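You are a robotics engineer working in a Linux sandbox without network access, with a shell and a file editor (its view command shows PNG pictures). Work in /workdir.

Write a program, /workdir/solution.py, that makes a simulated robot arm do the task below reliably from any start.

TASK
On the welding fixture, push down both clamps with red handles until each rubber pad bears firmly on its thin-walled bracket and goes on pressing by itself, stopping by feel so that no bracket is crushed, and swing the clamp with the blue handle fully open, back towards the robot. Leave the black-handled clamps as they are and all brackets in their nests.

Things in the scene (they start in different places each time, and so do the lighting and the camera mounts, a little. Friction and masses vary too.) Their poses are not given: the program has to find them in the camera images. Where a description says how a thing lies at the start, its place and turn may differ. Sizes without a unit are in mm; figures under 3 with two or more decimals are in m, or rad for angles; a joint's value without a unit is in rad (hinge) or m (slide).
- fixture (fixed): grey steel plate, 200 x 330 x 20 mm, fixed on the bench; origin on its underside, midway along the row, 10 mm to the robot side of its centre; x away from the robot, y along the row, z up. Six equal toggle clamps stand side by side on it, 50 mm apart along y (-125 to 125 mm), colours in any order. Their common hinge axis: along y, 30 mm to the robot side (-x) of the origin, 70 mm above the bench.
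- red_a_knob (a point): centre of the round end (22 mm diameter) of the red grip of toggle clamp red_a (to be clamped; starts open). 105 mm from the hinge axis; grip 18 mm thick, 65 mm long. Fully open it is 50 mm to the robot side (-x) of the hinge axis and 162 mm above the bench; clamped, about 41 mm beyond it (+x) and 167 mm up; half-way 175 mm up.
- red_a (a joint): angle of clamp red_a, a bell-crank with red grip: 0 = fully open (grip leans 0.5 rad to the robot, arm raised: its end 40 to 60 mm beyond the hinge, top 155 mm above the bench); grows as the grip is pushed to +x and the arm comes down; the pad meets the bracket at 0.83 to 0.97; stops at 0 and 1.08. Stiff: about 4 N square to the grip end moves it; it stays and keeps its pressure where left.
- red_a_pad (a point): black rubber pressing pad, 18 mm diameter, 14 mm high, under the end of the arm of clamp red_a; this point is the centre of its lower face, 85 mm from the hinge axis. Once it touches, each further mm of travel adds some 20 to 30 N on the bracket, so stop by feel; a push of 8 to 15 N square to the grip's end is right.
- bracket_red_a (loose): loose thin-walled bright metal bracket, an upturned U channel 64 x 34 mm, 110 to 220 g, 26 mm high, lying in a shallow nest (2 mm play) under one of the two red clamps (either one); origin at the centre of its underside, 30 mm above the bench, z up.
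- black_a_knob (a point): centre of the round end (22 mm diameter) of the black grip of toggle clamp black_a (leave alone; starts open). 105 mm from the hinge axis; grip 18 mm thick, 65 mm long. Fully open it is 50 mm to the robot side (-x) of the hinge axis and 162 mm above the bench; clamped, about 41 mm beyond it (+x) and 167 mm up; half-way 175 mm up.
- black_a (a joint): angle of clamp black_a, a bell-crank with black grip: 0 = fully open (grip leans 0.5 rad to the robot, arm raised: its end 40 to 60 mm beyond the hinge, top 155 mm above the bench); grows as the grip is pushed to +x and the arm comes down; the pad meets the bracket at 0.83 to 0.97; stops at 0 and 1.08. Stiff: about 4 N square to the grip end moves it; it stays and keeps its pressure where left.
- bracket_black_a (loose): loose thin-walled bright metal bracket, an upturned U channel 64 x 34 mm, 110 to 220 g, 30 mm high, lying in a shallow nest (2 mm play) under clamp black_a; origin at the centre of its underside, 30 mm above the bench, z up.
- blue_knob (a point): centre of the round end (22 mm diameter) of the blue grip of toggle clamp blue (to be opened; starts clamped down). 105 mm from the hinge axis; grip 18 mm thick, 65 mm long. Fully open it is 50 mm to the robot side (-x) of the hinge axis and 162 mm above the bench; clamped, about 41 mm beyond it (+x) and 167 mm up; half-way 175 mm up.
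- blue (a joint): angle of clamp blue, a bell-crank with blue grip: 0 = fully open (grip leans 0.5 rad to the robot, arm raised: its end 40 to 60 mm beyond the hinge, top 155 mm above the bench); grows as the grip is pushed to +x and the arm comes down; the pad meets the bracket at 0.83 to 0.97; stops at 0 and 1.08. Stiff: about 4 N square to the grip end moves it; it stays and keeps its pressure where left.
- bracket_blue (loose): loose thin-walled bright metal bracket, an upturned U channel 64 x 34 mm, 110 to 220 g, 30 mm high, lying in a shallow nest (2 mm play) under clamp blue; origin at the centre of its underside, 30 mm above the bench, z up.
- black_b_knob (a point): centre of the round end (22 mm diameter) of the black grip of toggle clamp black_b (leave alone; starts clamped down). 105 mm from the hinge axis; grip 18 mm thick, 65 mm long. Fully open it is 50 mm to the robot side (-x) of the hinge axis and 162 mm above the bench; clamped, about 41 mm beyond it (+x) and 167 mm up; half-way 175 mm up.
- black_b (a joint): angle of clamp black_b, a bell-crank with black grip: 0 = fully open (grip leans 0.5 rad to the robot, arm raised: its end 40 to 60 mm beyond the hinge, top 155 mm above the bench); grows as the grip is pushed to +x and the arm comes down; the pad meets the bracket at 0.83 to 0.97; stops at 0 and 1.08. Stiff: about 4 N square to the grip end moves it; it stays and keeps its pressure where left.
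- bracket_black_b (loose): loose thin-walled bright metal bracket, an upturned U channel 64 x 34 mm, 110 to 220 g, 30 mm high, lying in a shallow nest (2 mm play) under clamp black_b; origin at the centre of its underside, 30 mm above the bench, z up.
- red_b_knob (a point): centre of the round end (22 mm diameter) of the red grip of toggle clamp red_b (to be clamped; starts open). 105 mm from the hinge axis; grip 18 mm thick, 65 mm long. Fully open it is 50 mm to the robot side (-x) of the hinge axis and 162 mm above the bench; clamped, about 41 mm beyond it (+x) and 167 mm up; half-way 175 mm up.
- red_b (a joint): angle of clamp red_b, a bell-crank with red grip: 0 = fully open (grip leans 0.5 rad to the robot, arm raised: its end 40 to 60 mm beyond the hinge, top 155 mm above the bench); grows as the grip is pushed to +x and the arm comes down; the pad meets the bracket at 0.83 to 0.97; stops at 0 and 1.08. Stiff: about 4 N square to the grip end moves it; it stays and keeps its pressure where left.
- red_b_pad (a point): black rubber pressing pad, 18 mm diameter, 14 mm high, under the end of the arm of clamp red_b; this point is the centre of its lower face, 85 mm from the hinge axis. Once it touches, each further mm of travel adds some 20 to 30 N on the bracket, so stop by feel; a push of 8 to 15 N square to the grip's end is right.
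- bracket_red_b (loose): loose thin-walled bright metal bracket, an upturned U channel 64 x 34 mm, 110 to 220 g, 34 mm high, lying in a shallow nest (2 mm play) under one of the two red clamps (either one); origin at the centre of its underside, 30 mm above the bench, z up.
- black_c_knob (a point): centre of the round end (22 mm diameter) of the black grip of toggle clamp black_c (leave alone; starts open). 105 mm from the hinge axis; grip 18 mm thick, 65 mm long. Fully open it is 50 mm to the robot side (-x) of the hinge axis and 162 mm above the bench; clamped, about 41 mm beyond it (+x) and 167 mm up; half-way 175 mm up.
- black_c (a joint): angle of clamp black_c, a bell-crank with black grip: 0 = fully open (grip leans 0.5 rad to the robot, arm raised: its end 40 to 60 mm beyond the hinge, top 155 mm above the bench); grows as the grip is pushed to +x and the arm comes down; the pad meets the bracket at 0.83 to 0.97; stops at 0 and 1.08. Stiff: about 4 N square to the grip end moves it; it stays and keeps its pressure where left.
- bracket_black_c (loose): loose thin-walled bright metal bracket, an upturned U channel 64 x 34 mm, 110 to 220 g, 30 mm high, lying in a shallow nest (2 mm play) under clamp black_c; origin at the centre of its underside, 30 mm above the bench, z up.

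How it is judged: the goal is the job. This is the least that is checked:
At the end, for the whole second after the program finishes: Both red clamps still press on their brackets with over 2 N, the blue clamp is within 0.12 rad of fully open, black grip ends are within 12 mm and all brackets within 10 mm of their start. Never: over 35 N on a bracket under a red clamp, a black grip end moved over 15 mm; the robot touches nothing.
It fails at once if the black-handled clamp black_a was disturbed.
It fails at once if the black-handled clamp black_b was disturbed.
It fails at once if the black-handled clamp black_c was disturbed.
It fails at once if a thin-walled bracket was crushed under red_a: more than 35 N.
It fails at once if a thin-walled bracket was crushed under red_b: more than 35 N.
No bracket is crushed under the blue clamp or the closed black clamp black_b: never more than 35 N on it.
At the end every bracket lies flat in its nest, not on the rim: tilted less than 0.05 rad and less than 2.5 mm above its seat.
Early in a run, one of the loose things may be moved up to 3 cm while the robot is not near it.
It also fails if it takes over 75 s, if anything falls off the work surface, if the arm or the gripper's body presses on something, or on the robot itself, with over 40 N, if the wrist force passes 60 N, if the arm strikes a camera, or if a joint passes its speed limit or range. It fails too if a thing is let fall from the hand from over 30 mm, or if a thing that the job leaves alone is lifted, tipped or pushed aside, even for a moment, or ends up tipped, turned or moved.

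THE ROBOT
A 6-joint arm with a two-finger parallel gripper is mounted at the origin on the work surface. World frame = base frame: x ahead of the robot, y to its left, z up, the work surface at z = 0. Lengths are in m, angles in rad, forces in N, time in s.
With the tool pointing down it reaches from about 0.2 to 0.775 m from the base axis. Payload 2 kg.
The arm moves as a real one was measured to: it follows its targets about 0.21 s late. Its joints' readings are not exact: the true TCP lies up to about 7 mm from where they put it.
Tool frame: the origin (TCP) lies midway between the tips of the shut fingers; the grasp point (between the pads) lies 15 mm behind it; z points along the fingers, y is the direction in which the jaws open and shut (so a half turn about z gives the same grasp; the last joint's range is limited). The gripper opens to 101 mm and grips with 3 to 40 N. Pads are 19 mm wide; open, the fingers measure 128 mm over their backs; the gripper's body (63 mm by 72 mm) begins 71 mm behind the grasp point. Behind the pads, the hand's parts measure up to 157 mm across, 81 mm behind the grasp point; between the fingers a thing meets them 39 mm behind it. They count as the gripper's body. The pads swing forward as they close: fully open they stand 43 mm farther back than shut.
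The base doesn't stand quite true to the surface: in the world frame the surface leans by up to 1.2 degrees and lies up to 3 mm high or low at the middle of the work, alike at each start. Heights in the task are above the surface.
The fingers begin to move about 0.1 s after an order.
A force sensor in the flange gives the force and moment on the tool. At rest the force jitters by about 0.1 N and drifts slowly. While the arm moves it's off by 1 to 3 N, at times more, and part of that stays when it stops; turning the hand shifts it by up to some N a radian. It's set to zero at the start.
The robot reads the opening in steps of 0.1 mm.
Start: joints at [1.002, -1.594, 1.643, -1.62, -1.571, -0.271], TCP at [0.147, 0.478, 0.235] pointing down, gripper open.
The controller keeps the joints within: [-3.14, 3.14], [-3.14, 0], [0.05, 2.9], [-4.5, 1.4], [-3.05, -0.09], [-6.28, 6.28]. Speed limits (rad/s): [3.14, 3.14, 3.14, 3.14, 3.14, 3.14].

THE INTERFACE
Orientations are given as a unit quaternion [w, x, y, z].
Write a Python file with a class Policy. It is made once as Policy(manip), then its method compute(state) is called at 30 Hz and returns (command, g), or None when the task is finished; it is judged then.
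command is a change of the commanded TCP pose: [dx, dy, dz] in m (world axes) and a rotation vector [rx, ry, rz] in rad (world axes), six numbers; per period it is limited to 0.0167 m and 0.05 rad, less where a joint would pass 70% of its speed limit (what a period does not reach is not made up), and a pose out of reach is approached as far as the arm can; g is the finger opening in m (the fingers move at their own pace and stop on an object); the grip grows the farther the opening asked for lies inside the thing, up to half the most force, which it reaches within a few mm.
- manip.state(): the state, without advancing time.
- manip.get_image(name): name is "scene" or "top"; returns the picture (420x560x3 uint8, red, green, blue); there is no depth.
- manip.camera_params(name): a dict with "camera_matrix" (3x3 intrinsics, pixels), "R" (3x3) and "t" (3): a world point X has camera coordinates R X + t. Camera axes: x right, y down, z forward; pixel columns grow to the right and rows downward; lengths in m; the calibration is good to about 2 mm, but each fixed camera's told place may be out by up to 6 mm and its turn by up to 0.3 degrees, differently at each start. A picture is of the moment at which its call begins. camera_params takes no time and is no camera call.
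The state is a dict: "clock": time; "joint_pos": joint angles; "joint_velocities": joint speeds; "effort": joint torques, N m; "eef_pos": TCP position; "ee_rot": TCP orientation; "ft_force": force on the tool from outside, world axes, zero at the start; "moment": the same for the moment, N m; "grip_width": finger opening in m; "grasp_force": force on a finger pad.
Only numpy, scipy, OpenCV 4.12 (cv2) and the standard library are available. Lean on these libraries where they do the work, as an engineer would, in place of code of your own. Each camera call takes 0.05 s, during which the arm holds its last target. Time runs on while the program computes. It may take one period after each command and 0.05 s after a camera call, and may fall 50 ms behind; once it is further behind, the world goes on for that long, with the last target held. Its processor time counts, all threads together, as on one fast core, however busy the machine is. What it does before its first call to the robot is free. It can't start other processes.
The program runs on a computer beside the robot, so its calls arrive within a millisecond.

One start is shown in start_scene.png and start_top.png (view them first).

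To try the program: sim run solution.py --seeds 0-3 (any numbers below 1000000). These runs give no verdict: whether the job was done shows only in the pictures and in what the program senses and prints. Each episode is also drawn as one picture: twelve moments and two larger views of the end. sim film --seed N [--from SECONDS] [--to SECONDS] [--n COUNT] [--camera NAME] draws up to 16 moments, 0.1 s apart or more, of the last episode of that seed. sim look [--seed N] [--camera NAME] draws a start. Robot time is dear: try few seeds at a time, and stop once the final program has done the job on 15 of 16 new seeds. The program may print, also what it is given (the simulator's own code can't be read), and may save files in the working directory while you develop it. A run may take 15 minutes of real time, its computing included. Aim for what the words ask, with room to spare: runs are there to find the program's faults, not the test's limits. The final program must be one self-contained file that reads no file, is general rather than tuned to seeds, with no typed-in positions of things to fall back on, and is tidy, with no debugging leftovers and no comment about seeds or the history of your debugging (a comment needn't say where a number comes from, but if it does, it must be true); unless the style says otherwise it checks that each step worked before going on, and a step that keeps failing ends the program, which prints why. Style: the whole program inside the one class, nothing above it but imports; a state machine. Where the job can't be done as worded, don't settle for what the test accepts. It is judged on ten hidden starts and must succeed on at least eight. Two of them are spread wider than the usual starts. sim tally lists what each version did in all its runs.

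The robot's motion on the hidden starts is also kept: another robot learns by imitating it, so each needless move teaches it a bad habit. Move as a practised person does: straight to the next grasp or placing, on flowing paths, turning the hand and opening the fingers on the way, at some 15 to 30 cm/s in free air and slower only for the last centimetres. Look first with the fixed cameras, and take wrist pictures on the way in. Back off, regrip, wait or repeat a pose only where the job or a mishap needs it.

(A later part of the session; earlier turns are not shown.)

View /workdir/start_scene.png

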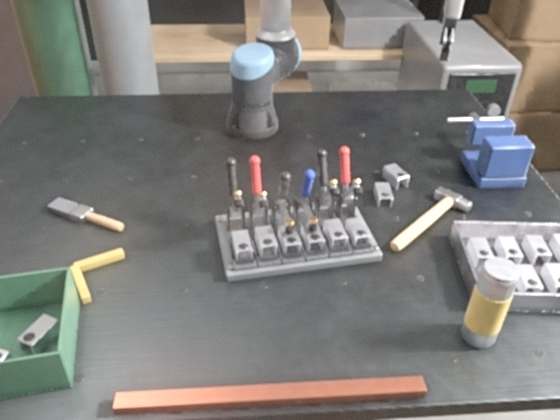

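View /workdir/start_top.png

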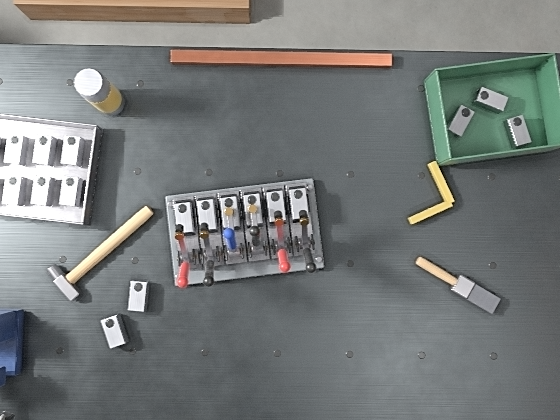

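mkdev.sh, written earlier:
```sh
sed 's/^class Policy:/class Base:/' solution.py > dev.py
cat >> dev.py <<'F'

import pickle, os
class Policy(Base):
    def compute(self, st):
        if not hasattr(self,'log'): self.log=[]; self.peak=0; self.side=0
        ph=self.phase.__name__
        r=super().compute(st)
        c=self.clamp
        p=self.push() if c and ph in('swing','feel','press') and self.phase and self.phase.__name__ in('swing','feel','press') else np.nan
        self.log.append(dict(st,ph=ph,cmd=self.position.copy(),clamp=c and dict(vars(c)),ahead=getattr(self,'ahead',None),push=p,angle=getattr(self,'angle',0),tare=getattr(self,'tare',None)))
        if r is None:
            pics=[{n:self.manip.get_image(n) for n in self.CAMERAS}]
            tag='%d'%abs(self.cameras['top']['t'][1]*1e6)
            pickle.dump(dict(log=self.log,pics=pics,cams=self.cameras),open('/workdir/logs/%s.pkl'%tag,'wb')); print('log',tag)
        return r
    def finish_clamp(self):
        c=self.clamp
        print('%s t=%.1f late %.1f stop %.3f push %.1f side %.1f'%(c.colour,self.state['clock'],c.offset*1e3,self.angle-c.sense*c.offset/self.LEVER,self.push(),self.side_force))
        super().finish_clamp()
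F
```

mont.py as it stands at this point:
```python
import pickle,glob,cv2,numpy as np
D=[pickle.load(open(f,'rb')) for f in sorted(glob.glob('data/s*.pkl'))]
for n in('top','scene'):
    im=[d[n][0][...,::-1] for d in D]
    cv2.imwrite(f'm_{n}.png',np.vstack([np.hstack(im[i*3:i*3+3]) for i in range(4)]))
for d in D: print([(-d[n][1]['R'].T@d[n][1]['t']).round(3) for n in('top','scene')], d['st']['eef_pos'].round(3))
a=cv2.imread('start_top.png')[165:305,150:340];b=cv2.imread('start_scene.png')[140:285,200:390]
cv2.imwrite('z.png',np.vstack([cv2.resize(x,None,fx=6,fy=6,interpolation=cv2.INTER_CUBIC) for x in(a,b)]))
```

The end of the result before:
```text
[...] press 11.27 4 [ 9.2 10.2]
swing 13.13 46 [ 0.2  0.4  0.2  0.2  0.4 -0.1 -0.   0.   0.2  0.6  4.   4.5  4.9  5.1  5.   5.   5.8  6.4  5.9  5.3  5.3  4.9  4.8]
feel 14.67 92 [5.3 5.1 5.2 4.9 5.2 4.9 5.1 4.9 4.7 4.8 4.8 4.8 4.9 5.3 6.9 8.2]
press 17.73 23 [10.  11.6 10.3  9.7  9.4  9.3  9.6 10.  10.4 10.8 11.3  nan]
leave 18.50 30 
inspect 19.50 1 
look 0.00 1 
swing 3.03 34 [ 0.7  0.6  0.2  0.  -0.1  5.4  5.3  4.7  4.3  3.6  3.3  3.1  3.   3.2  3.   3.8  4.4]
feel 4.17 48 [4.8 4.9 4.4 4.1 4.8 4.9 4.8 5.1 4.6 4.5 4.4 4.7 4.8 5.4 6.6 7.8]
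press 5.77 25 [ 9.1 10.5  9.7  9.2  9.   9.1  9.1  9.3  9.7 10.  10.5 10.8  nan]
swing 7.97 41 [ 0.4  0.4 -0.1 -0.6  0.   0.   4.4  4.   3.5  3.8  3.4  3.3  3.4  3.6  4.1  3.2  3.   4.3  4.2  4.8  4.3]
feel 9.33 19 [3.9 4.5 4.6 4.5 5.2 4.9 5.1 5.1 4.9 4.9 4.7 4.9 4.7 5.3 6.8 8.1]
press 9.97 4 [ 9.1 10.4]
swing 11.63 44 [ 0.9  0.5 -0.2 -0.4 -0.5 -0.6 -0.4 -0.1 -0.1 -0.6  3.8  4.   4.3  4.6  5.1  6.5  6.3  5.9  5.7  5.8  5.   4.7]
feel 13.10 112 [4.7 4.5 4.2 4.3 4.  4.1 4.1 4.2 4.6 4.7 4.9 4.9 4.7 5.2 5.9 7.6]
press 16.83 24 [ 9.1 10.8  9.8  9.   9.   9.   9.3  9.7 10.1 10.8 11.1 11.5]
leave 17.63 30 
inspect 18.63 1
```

```bash
cd /workdir; cp dev.py inj.py; cat >> inj.py <<E
P1=Policy
class Policy(P1):
    def tip_position(self,a):
        p=super().tip_position(a); c=self.clamp
        if c is self.clamps[0] and c.attempts==1: p=p+self.UP*np.clip((a-.35)*.15,0,.04)
        return p
    def inspect(self):
        if not hasattr(self,'once'): self.once=1; self.clamps[2].done=False
        super().inspect()
E
sim run inj.py --seeds 11
cp dev.py inj.py; cat >> inj.py <<E
P1=Policy
class Policy(P1):
    def tip_position(self,a): return super().tip_position(a)+self.UP*.04
E
sim run inj.py --seeds 11
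```

```text
seed 11: ran (30.0 s)
  peaks (forces smoothed over 0.04 s; joint_speed as a share of its limit): {'wrist_N': 14.09, 'joint_speed': 0.21}
  printed:
    Attempt 1 at a red clamp failed: the fingers slipped off the grip.
    red t=11.2 late 6.0 stop 0.936 push 11.9 side 0.4
    blue t=15.0 late -4.7 stop 0.075 push 8.1 side 1.3
    red t=20.7 late 6.0 stop 0.854 push 11.7 side -0.0
    red t=27.5 late 6.0 stop 0.854 push 9.4 side -0.3
    Red clamps closed, blue clamp open.
    log 584805
seed 11 drawn, picture: /workdir/pics/film_57_11.png
1 run
seed 11: ran (28.83 s)
  peaks (forces smoothed over 0.04 s; joint_speed as a share of its limit): {'wrist_N': 1.02, 'joint_speed': 0.21}
  printed:
    Attempt 1 at a red clamp failed: no stop was felt.
    Attempt 2 at a red clamp failed: no stop was felt.
    Attempt 3 at a red clamp failed: no stop was felt.
    Gave up: a red clamp failed 3 times, no stop was felt.
    log 584805
seed 11 drawn, picture: /workdir/pics/film_58_11.png
1 run
```

```bash
cd /workdir; rm -f PICS; sim run solution.py --seeds 2000-2015; python3 - <<'E'
import cv2,glob,numpy as np
fs=sorted(glob.glob('pics/film_*_20??.png'),key=lambda f:f[-8:]); print(fs)
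for k in range(2):
    t=[]
    for f in fs[k*8:k*8+8]:
        im=cv2.imread(f)
        a=cv2.resize(im[50:190,60:260],(480,336),interpolation=cv2.INTER_CUBIC)
        b=cv2.resize(im[675+100:675+380,720:1120],(480,336),interpolation=cv2.INTER_CUBIC)
        cv2.putText(a,f[-8:-4],(5,20),0,.7,(0,255,255),2); t.append(np.hstack([a,b]))
    cv2.imwrite(f'e{k}.png',np.vstack([np.hstack(t[i:i+2]) for i in range(0,8,2)]))
E
```

View /workdir/e0.png

View /workdir/e1.png

```text
seed 2000: ran (20.68 s)
  peaks (forces smoothed over 0.04 s; joint_speed as a share of its limit): {'wrist_N': 14.34, 'joint_speed': 0.23}
  printed:
    Red clamps closed, blue clamp open.
seed 2001: ran (19.98 s)
  peaks (forces smoothed over 0.04 s; joint_speed as a share of its limit): {'wrist_N': 13.93, 'joint_speed': 0.21}
  printed:
    Red clamps closed, blue clamp open.
seed 2002: ran (19.75 s)
  peaks (forces smoothed over 0.04 s; joint_speed as a share of its limit): {'wrist_N': 14.68, 'joint_speed': 0.22}
  printed:
    Red clamps closed, blue clamp open.
seed 2003: ran (19.65 s)
  peaks (forces smoothed over 0.04 s; joint_speed as a share of its limit): {'wrist_N': 14.38, 'joint_speed': 0.25}
  printed:
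    Red clamps closed, blue clamp open.
seed 2004: ran (19.95 s)
  peaks (forces smoothed over 0.04 s; joint_speed as a share of its limit): {'wrist_N': 14.12, 'joint_speed': 0.26}
  printed:
    Red clamps closed, blue clamp open.
seed 2005: ran (21.58 s)
  peaks (forces smoothed over 0.04 s; joint_speed as a share of its limit): {'wrist_N': 13.54, 'joint_speed': 0.23}
  printed:
    Red clamps closed, blue clamp open.
seed 2006: ran (20.08 s)
  peaks (forces smoothed over 0.04 s; joint_speed as a share of its limit): {'wrist_N': 13.23, 'joint_speed': 0.24}
  printed:
    Red clamps closed, blue clamp open.
seed 2007: ran (19.68 s)
  peaks (forces smoothed over 0.04 s; joint_speed as a share of its limit): {'wrist_N': 13.99, 'joint_speed': 0.22}
  printed:
    Red clamps closed, blue clamp open.
seed 2008: ran (20.08 s)
  peaks (forces smoothed over 0.04 s; joint_speed as a share of its limit): {'wrist_N': 13.72, 'joint_speed': 0.24}
  printed:
    Red clamps closed, blue clamp open.
seed 2009: ran (20.52 s)
  peaks (forces smoothed over 0.04 s; joint_speed as a share of its limit): {'wrist_N': 14.47, 'joint_speed': 0.23}
  printed:
    Red clamps closed, blue clamp open.
seed 2010: ran (20.15 s)
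  peaks (forces smoothed over 0.04 s; joint_speed as a share of its limit): {'wrist_N': 14.16, 'joint_speed': 0.23}
  printed:
    Red clamps closed, blue clamp open.
seed 2011: ran (20.32 s)
  peaks (forces smoothed over 0.04 s; joint_speed as a share of its limit): {'wrist_N': 13.66, 'joint_speed': 0.22}
  printed:
    Red clamps closed, blue clamp open.
seed 2012: ran (21.32 s)
  peaks (forces smoothed over 0.04 s; joint_speed as a share of its limit): {'wrist_N': 13.9, 'joint_speed': 0.2}
  printed:
    Red clamps closed, blue clamp open.
seed 2013: ran (19.95 s)
  peaks (forces smoothed over 0.04 s; joint_speed as a share of its limit): {'wrist_N': 14.21, 'joint_speed': 0.22}
  printed:
    Red clamps closed, blue clamp open.
seed 2014: ran (19.62 s)
  peaks (forces smoothed over 0.04 s; joint_speed as a share of its limit): {'wrist_N': 13.97, 'joint_speed': 0.22}
  printed:
    Red clamps closed, blue clamp open.
seed 2015: ran (19.45 s)
  peaks (forces smoothed over 0.04 s; joint_speed as a share of its limit): {'wrist_N': 13.57, 'joint_speed': 0.19}
  printed:
    Red clamps closed, blue clamp open.
seed 2000 drawn, picture: /workdir/pics/film_74_2000.png
seed 2001 drawn, picture: /workdir/pics/film_74_2001.png
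seed 2002 drawn, picture: /workdir/pics/film_74_2002.png
seed 2003 drawn, picture: /workdir/pics/film_74_2003.png
seed 2004 drawn, picture: /workdir/pics/film_74_2004.png
seed 2005 drawn, picture: /workdir/pics/film_74_2005.png
seed 2006 drawn, picture: /workdir/pics/film_74_2006.png
seed 2007 drawn, picture: /workdir/pics/film_74_2007.png
seed 2008 drawn, picture: /workdir/pics/film_74_2008.png
seed 2009 drawn, picture: /workdir/pics/film_74_2009.png
seed 2010 drawn, picture: /workdir/pics/film_74_2010.png
seed 2011 drawn, picture: /workdir/pics/film_74_2011.png
seed 2012 drawn, picture: /workdir/pics/film_74_2012.png
seed 2013 drawn, picture: /workdir/pics/film_74_2013.png
seed 2014 drawn, picture: /workdir/pics/film_74_2014.png
seed 2015 drawn, picture: /workdir/pics/film_74_2015.png
16 run
['pics/film_74_2000.png', 'pics/film_74_2001.png', 'pics/film_74_2002.png', 'pics/film_74_2003.png', 'pics/film_74_2004.png', 'pics/film_74_2005.png', 'pics/film_74_2006.png', 'pics/film_74_2007.png', 'pics/film_74_2008.png', 'pics/film_74_2009.png', 'pics/film_74_2010.png', 'pics/film_74_2011.png', 'pics/film_74_2012.png', 'pics/film_74_2013.png', 'pics/film_74_2014.png', 'pics/film_74_2015.png']
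```

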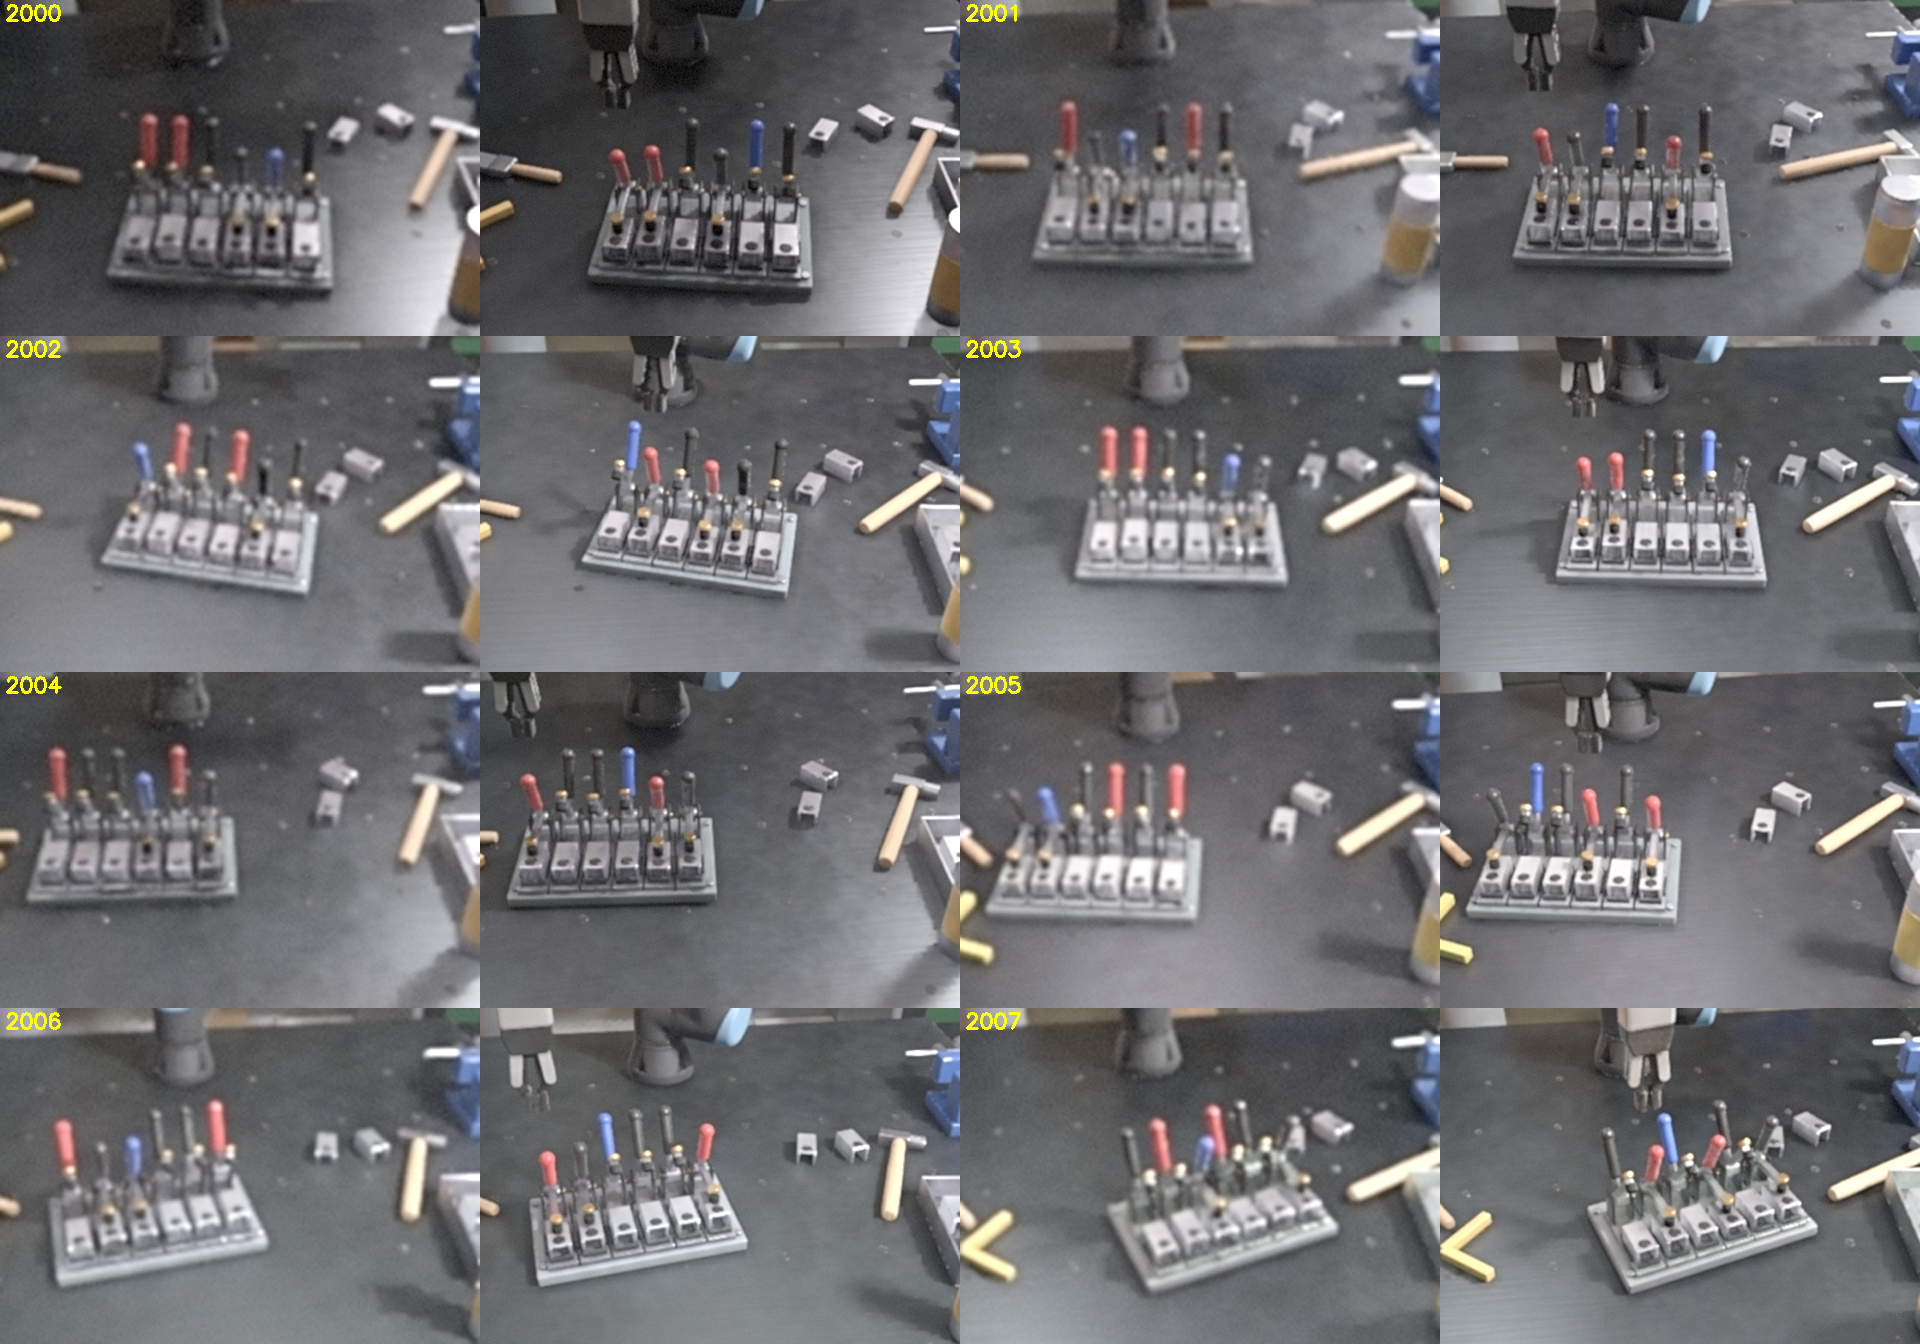

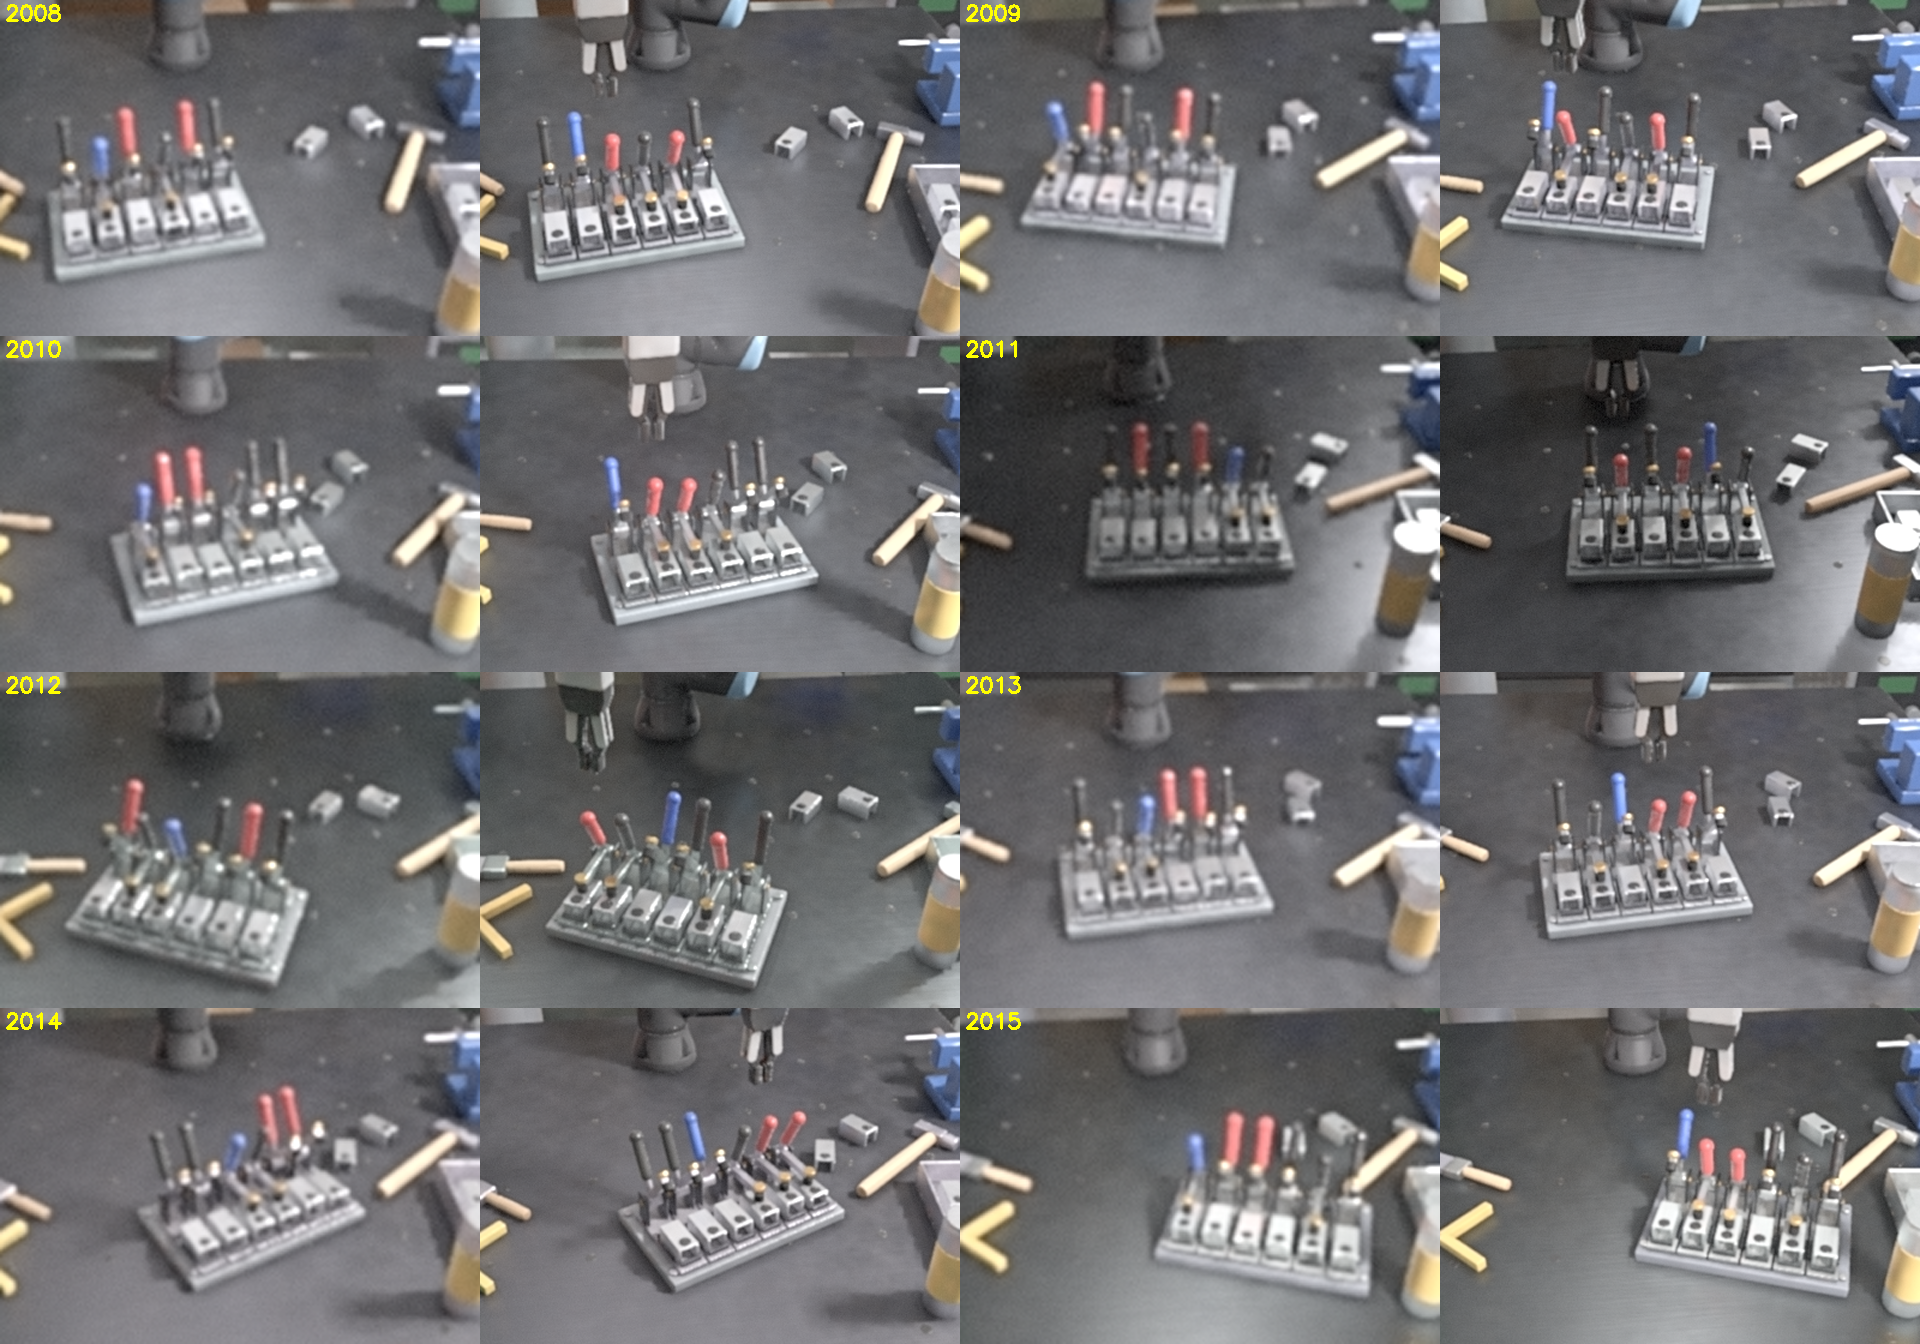

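```bash
cd /workdir; cat > chk.py <<'E'
import pickle,glob,numpy as np
from solution import Policy
class M:
    def __init__(s,i,c): s.i=i;s.c=c
    def get_image(s,n): return s.i[n]
    def camera_params(s,n): return s.c[n]
S=[pickle.load(open(f,'rb')) for f in glob.glob('data/s*.pkl')]
for f in glob.glob('logs/*.pkl'):
    d=pickle.load(open(f,'rb')); s=[s for s in S if np.allclose(s['top'][1]['t'],d['cams']['top']['t'])][0]
    P=Policy(M({n:s[n][0] for n in Policy.CAMERAS},d['cams'])); P.compute(s['st']); b=P.clamps[1]
    e0=min(sum(P.grip_ends('top',P.picture('top'),'blue'),[]),key=lambda e:np.linalg.norm(e-P.project('top',b.hinge+P.knob_offset(b.angle,P.ahead))))
    sh=e0-P.project('top',b.hinge+P.knob_offset(b.angle,P.ahead))
    P.manip.i=d['pics'][0]; A=np.linspace(-.2,1,241); px=P.project('top',b.hinge+P.knob_offset(A,P.ahead))+sh
    r=[(round(A[np.linalg.norm(px-e,axis=1).argmin()],3),round(np.linalg.norm(px-e,axis=1).min(),1)) for g in P.grip_ends('top',P.picture('top'),'blue') for e in g if np.linalg.norm(px-e,axis=1).min()<3]
    print(f,[(float(a),float(b)) for a,b in r] or 'hidden by arm')
E
python3 chk.py; sim tally | tail -20; grep -n "print\|seed\|open(" solution.py; sed -n 1,175p solution.py
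```

```text
logs/585328.pkl [(0.28, 0.1), (0.025, 0.3)]
logs/561762.pkl [(0.05, 0.3)]
logs/584805.pkl hidden by arm
logs/584049.pkl [(0.315, 2.7), (0.13, 1.1)]
logs/595742.pkl [(0.285, 2.9), (0.055, 0.1)]
version 1, probe.py: 40 runs, on seeds 0-11,100-127; peak wrist force 0 N, highest fall 0 mm, largest shift of a thing to be left alone 0 mm
version 2, dev.py: 1 runs, on seeds 0; peak wrist force 31 N, highest fall 0 mm, largest shift of a thing to be left alone 0 mm
version 3, dev.py: 6 runs, on seeds 0-5; peak wrist force 12 N, highest fall 0 mm, largest shift of a thing to be left alone 0 mm
version 4, exp.py: 1 runs, on seeds 6; peak wrist force 16 N, highest fall 0 mm, largest shift of a thing to be left alone 0 mm
version 5, dev.py: 4 runs, on seeds 0-3; peak wrist force 14 N, highest fall 0 mm, largest shift of a thing to be left alone 0 mm
version 6, dev.py: 1 runs, on seeds 7; peak wrist force 13 N, highest fall 0 mm, largest shift of a thing to be left alone 0 mm
version 7, inj.py: 1 runs, on seeds 8; peak wrist force 14 N, highest fall 0 mm, largest shift of a thing to be left alone 0 mm
version 8, inj.py: 1 runs, on seeds 9; peak wrist force 14 N, highest fall 0 mm, largest shift of a thing to be left alone 0 mm
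version 9, inj.py: 1 runs, on seeds 10; peak wrist force 14 N, highest fall 0 mm, largest shift of a thing to be left alone 0 mm
version 10, inj.py: 1 runs, on seeds 11; peak wrist force 14 N, highest fall 0 mm, largest shift of a thing to be left alone 0 mm
version 11, inj.py: 1 runs, on seeds 11; peak wrist force 1 N, highest fall 0 mm, largest shift of a thing to be left alone 0 mm
version 12, solution.py as it stands: 16 runs, on seeds 2000-2015; peak wrist force 15 N, highest fall 0 mm, largest shift of a thing to be left alone 0 mm
21:    ends, printing why. Units are m, rad, N and s.
89:            print(f"Gave up: {self.failure}." if self.failure else "Red clamps closed, blue clamp open.")
215:        print(f"Attempt {clamp.attempts} at a {clamp.colour} clamp failed: {reason}.")
import itertools
from collections import deque
from types import SimpleNamespace

import cv2
import numpy as np
from scipy.interpolate import BSpline
from scipy.optimize import least_squares
from scipy.spatial.transform import Rotation


class Policy:
    """Closes the two red toggle clamps by feel and opens the blue one.

    The hand points down with its fingers almost shut and pushes each grip round its arc with
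    the side of the fingertips. The order red, blue, red makes each stroke end on the side of
    the row where the next one begins.

    States:  look -> (approach -> swing -> feel -> press) for each clamp -> leave -> inspect
    A stroke that fails is tried again; if it keeps failing the hand leaves and the program
    ends, printing why. Units are m, rad, N and s.
    """

    DT = 1 / 30
    UP = np.array([0.0, 0.0, 1.0])
    CAMERAS = ("top", "scene")
    MAX_LOOKS = 5
    MAX_ATTEMPTS = 3

    # The fixture.
    PITCH = 0.050
    HINGE_HEIGHT = 0.070
    LEVER = 0.105
    KNOB_RADIUS = 0.011
    UPRIGHT = 0.5               # clamp angle at which the grip stands vertical
    CLAMPED = 0.90
    AJAR = 0.08                 # typical angle of an open clamp at the start
    HINGE_DRAG = 4.0

    # The strokes: direction, angle from which to creep, creeping speed, angles between which the
    # stop may be met, and the final push over and above the drag of the hinge. The angles are
    # those of tip_position(); a fingertip on the shaft of a leaning grip meets the stop earlier.
    STROKES = {
        "red": dict(sense=1, slow_at=0.77, creep=0.006, stop_range=(0.70, 1.06), firmness=7.5),
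        "blue": dict(sense=-1, slow_at=0.15, creep=0.010, stop_range=(-0.10, 0.18), firmness=5.0),
    }

    # The hand.
    FINGER_GAP = 0.006          # the slot between the fingers cradles the knob
    FINGER_HALF_WIDTH = 0.0095
    TIP_DEPTH = 0.018           # of the fingertips below the knob's centre
    RUN_UP = 0.18               # angle behind the grip at which the fingers come down
    TRAVEL_HEIGHT = 0.208

    # Motion.
    TRAVEL_SPEED = 0.28
    TOUCH_SPEED = 0.045
    SWING_SPEED = 0.09
    TRAVEL_ACCELERATION = 0.6
    SWING_ACCELERATION = 0.25
    MAX_STEP = 0.016
    LAG = 0.22

    # Forces square to the grip.
    TOUCH_FORCE = 2.2
    STOP_RISE = 2.0             # above the hinge's drag: the stop has been met
    BLOCKED_FORCE = 12.0
    STIFFNESS = 10000.0         # of arm, finger and pad together, N/m

    def __init__(self, manip):
        self.manip = manip
        self.cameras = {name: manip.camera_params(name) for name in self.CAMERAS}
        self.forces = deque(maxlen=8)
        self.commanded = None
        self.clamp = None
        self.failure = None
        self.enter(self.look)

    def compute(self, state):
        if self.commanded is None:
            self.commanded = self.position = np.array(state["eef_pos"], float)
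            self.rotation = Rotation.from_quat(state["ee_rot"], scalar_first=True)
        self.state = state
        self.forces.append(np.array(state["ft_force"], float))
        rotation = self.rotation
        self.ticks += 1
        self.phase()
        if self.phase is None:
            print(f"Gave up: {self.failure}." if self.failure else "Red clamps closed, blue clamp open.")
            return None
        step = self.position - self.commanded
        step *= self.MAX_STEP / max(np.linalg.norm(step), self.MAX_STEP)
        self.commanded = self.commanded + step
        return np.r_[step, (self.rotation * rotation.inv()).as_rotvec()], self.FINGER_GAP

    # ---------------------------------------------------------------- states

    def look(self):
        """Find the row of clamps with the fixed cameras."""
        self.clamps = self.locate()
        if self.clamps:
            self.next_clamp()
        elif self.ticks >= self.MAX_LOOKS:
            self.failure = "the cameras show no row with two red grips and a blue one"
            self.enter(None)

    def approach(self):
        """Travel over the grips, turning the hand on the way, and come down behind the knob."""
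        self.position = self.track[self.ticks - 1]
        u = min(1.0, self.ticks / self.turn_ticks)
        self.rotation = (self.hand * self.turn_from.inv()) ** (u * u * (3 - 2 * u)) * self.turn_from
        if self.ticks == len(self.track):
            self.speed = self.TOUCH_SPEED
            self.touched = False
            self.ticks_untouched = 0
            self.side_force = 0.0
            self.enter(self.swing)

    def swing(self):
        """Meet the knob, carry it round its arc and slow down short of the stop."""
        clamp = self.clamp
        if self.ticks * self.DT < self.LAG:
            # The arm trails its target, so the fingers are still in free air.
            self.tare = np.median(self.forces, axis=0)
        if self.slipped():
            return self.retry("the fingers slipped off the grip")
        if np.linalg.norm(self.forces[-1] - self.tare) > 2 * self.BLOCKED_FORCE:
            self.advance(-self.speed * self.LAG)
            return self.retry("the fingers ran into something")
        left = clamp.sense * (clamp.slow_at - self.angle) * self.LEVER + clamp.offset
        if left <= 0 or self.push() > self.BLOCKED_FORCE:
            self.pushes = deque(maxlen=20)
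            self.enter(self.feel)
            return self.feel()
        self.speed = min(self.SWING_SPEED if self.touched else self.TOUCH_SPEED,
                         self.speed + self.SWING_ACCELERATION * self.DT,
                         np.sqrt(clamp.creep ** 2 + 2 * self.SWING_ACCELERATION * left))
        self.advance(self.speed * self.DT)

    def feel(self):
        """Creep on until the push rises above the drag of the hinge."""
        clamp = self.clamp
        if self.slipped():
            return self.retry("the fingers slipped off the grip")
        push = self.push()
        self.pushes.append(push)
        drag = np.clip(np.median(self.pushes), self.HINGE_DRAG - 1, self.HINGE_DRAG + 3)
        angle = self.angle - clamp.sense * (clamp.offset + self.speed * self.LAG) / self.LEVER
        low, high = clamp.stop_range
        if push > drag + self.STOP_RISE:
            # Take back the travel the arm has yet to make, but for some that builds up the push.
            self.target = drag + clamp.firmness
            self.advance(0.5 * (self.target - push) / self.STIFFNESS - self.speed * self.LAG)
            if low < angle < high:
                self.stop_angle = self.angle
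                self.enter(self.press)
            else:
                self.retry(f"it was blocked at {angle:.2f} rad")
        elif angle > high if clamp.sense > 0 else angle < low:
            self.retry("no stop was felt")
        else:
            self.speed = clamp.creep
            self.advance(self.speed * self.DT)

    def press(self):
        """Build the push up until the clamp bears firmly on its bracket or its open stop."""
        if min(self.push(age) for age in range(4)) > self.target - 1.5:
            self.finish_clamp()
        elif self.ticks * self.DT > 4:
            self.retry("it did not take up the pressure")
        elif self.clamp.sense * (self.angle - self.stop_angle) * self.LEVER > 0.003:
            # It gives way, so this was not the stop yet.
            self.speed = self.clamp.creep
            self.enter(self.feel)
        else:
```

```bash
cd /workdir; cat >> chk.py <<'E'
    import cv2
    k=10; q=px[40].round().astype(int); im=cv2.resize(d['pics'][0]['top'][q[1]-40:q[1]+20,q[0]-40:q[0]+40,::-1],None,fx=k,fy=k,interpolation=cv2.INTER_CUBIC)
    cv2.circle(im,tuple(((px[40]-q+[40.5,40.5])*k).astype(int)),55,(0,255,0),1); cv2.putText(im,f,(5,25),0,.8,(0,255,255),2)
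    if '584805' not in f: globals().setdefault('O',[]).append(im)
cv2.imwrite('z.png',np.vstack([np.hstack(O[:2]),np.hstack(O[2:])]))
E
python3 chk.py >/dev/null
```

View /workdir/z.png

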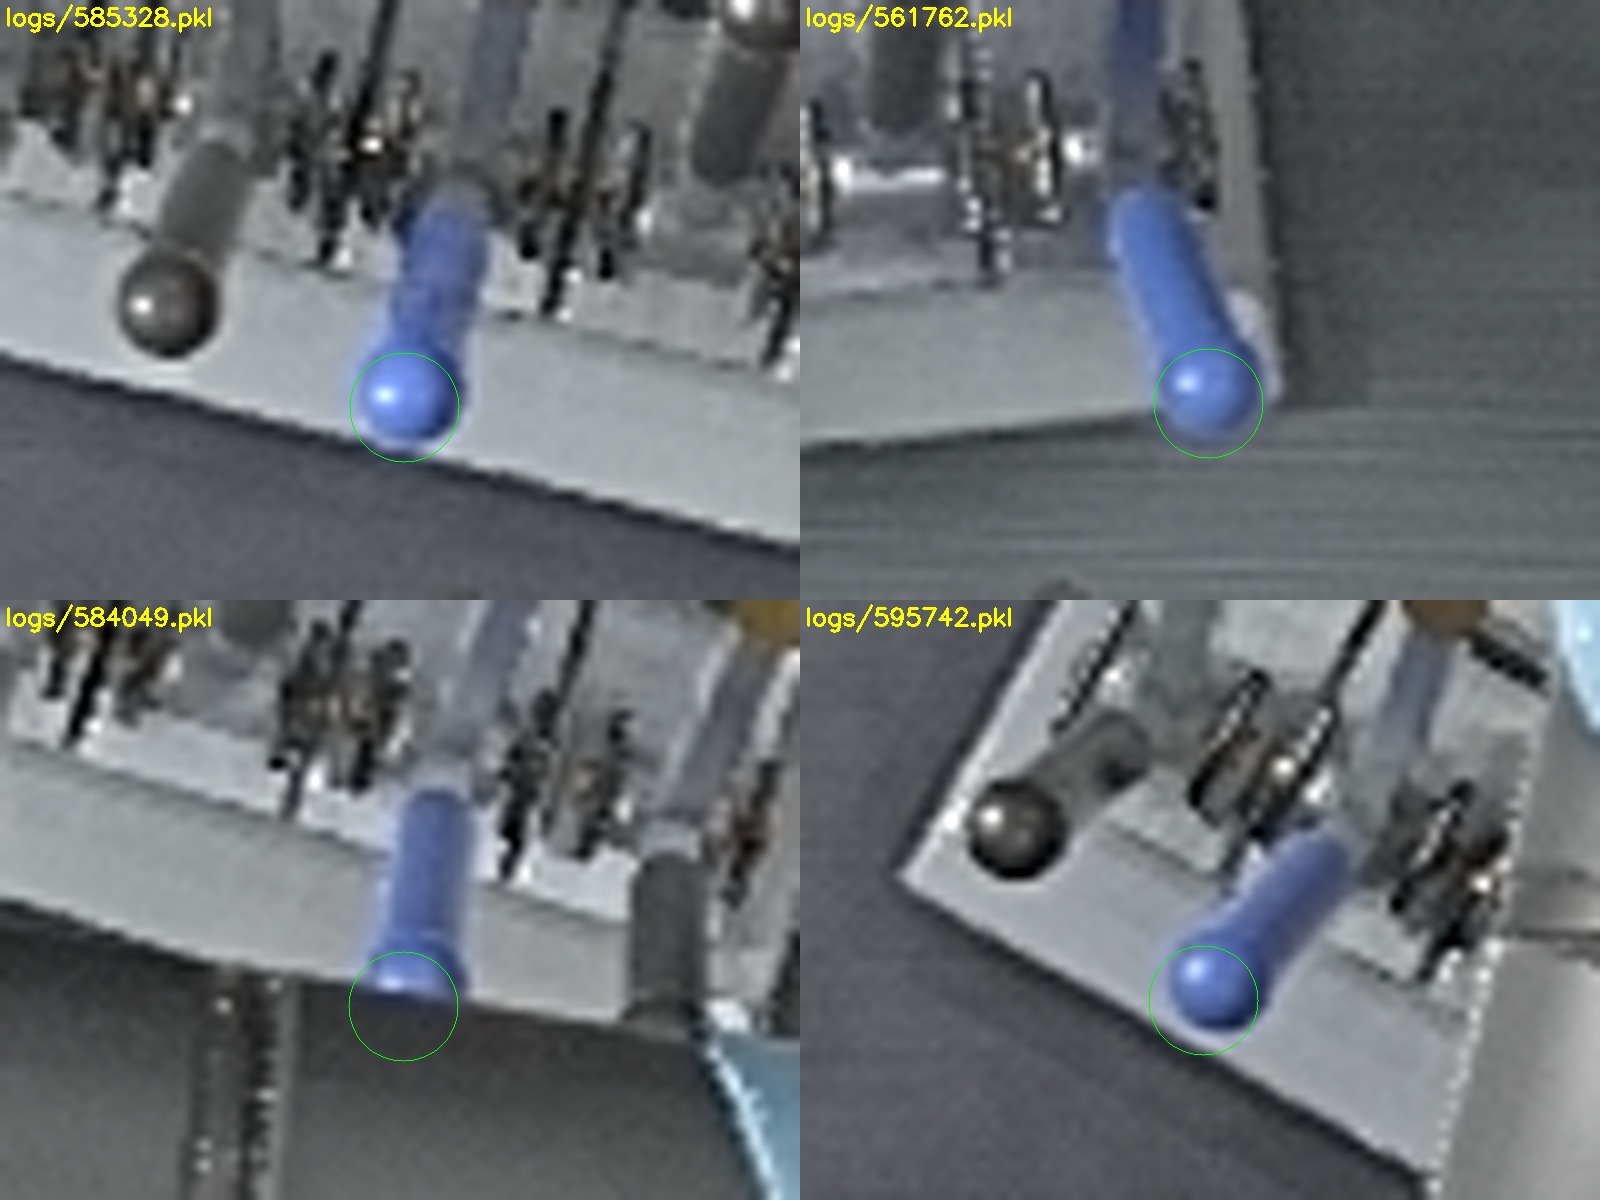

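```bash
cd /workdir; rm -rf data logs __pycache__ probe.py mont.py col.py per.py off.py plot.py tip.py tr.py chk.py dev.py exp.py inj.py mkdev.sh z.png z1.png e0.png e1.png m_top.png m_scene.png; ls
```

```text
pics
solution.py
start_scene.png
start_top.png
```

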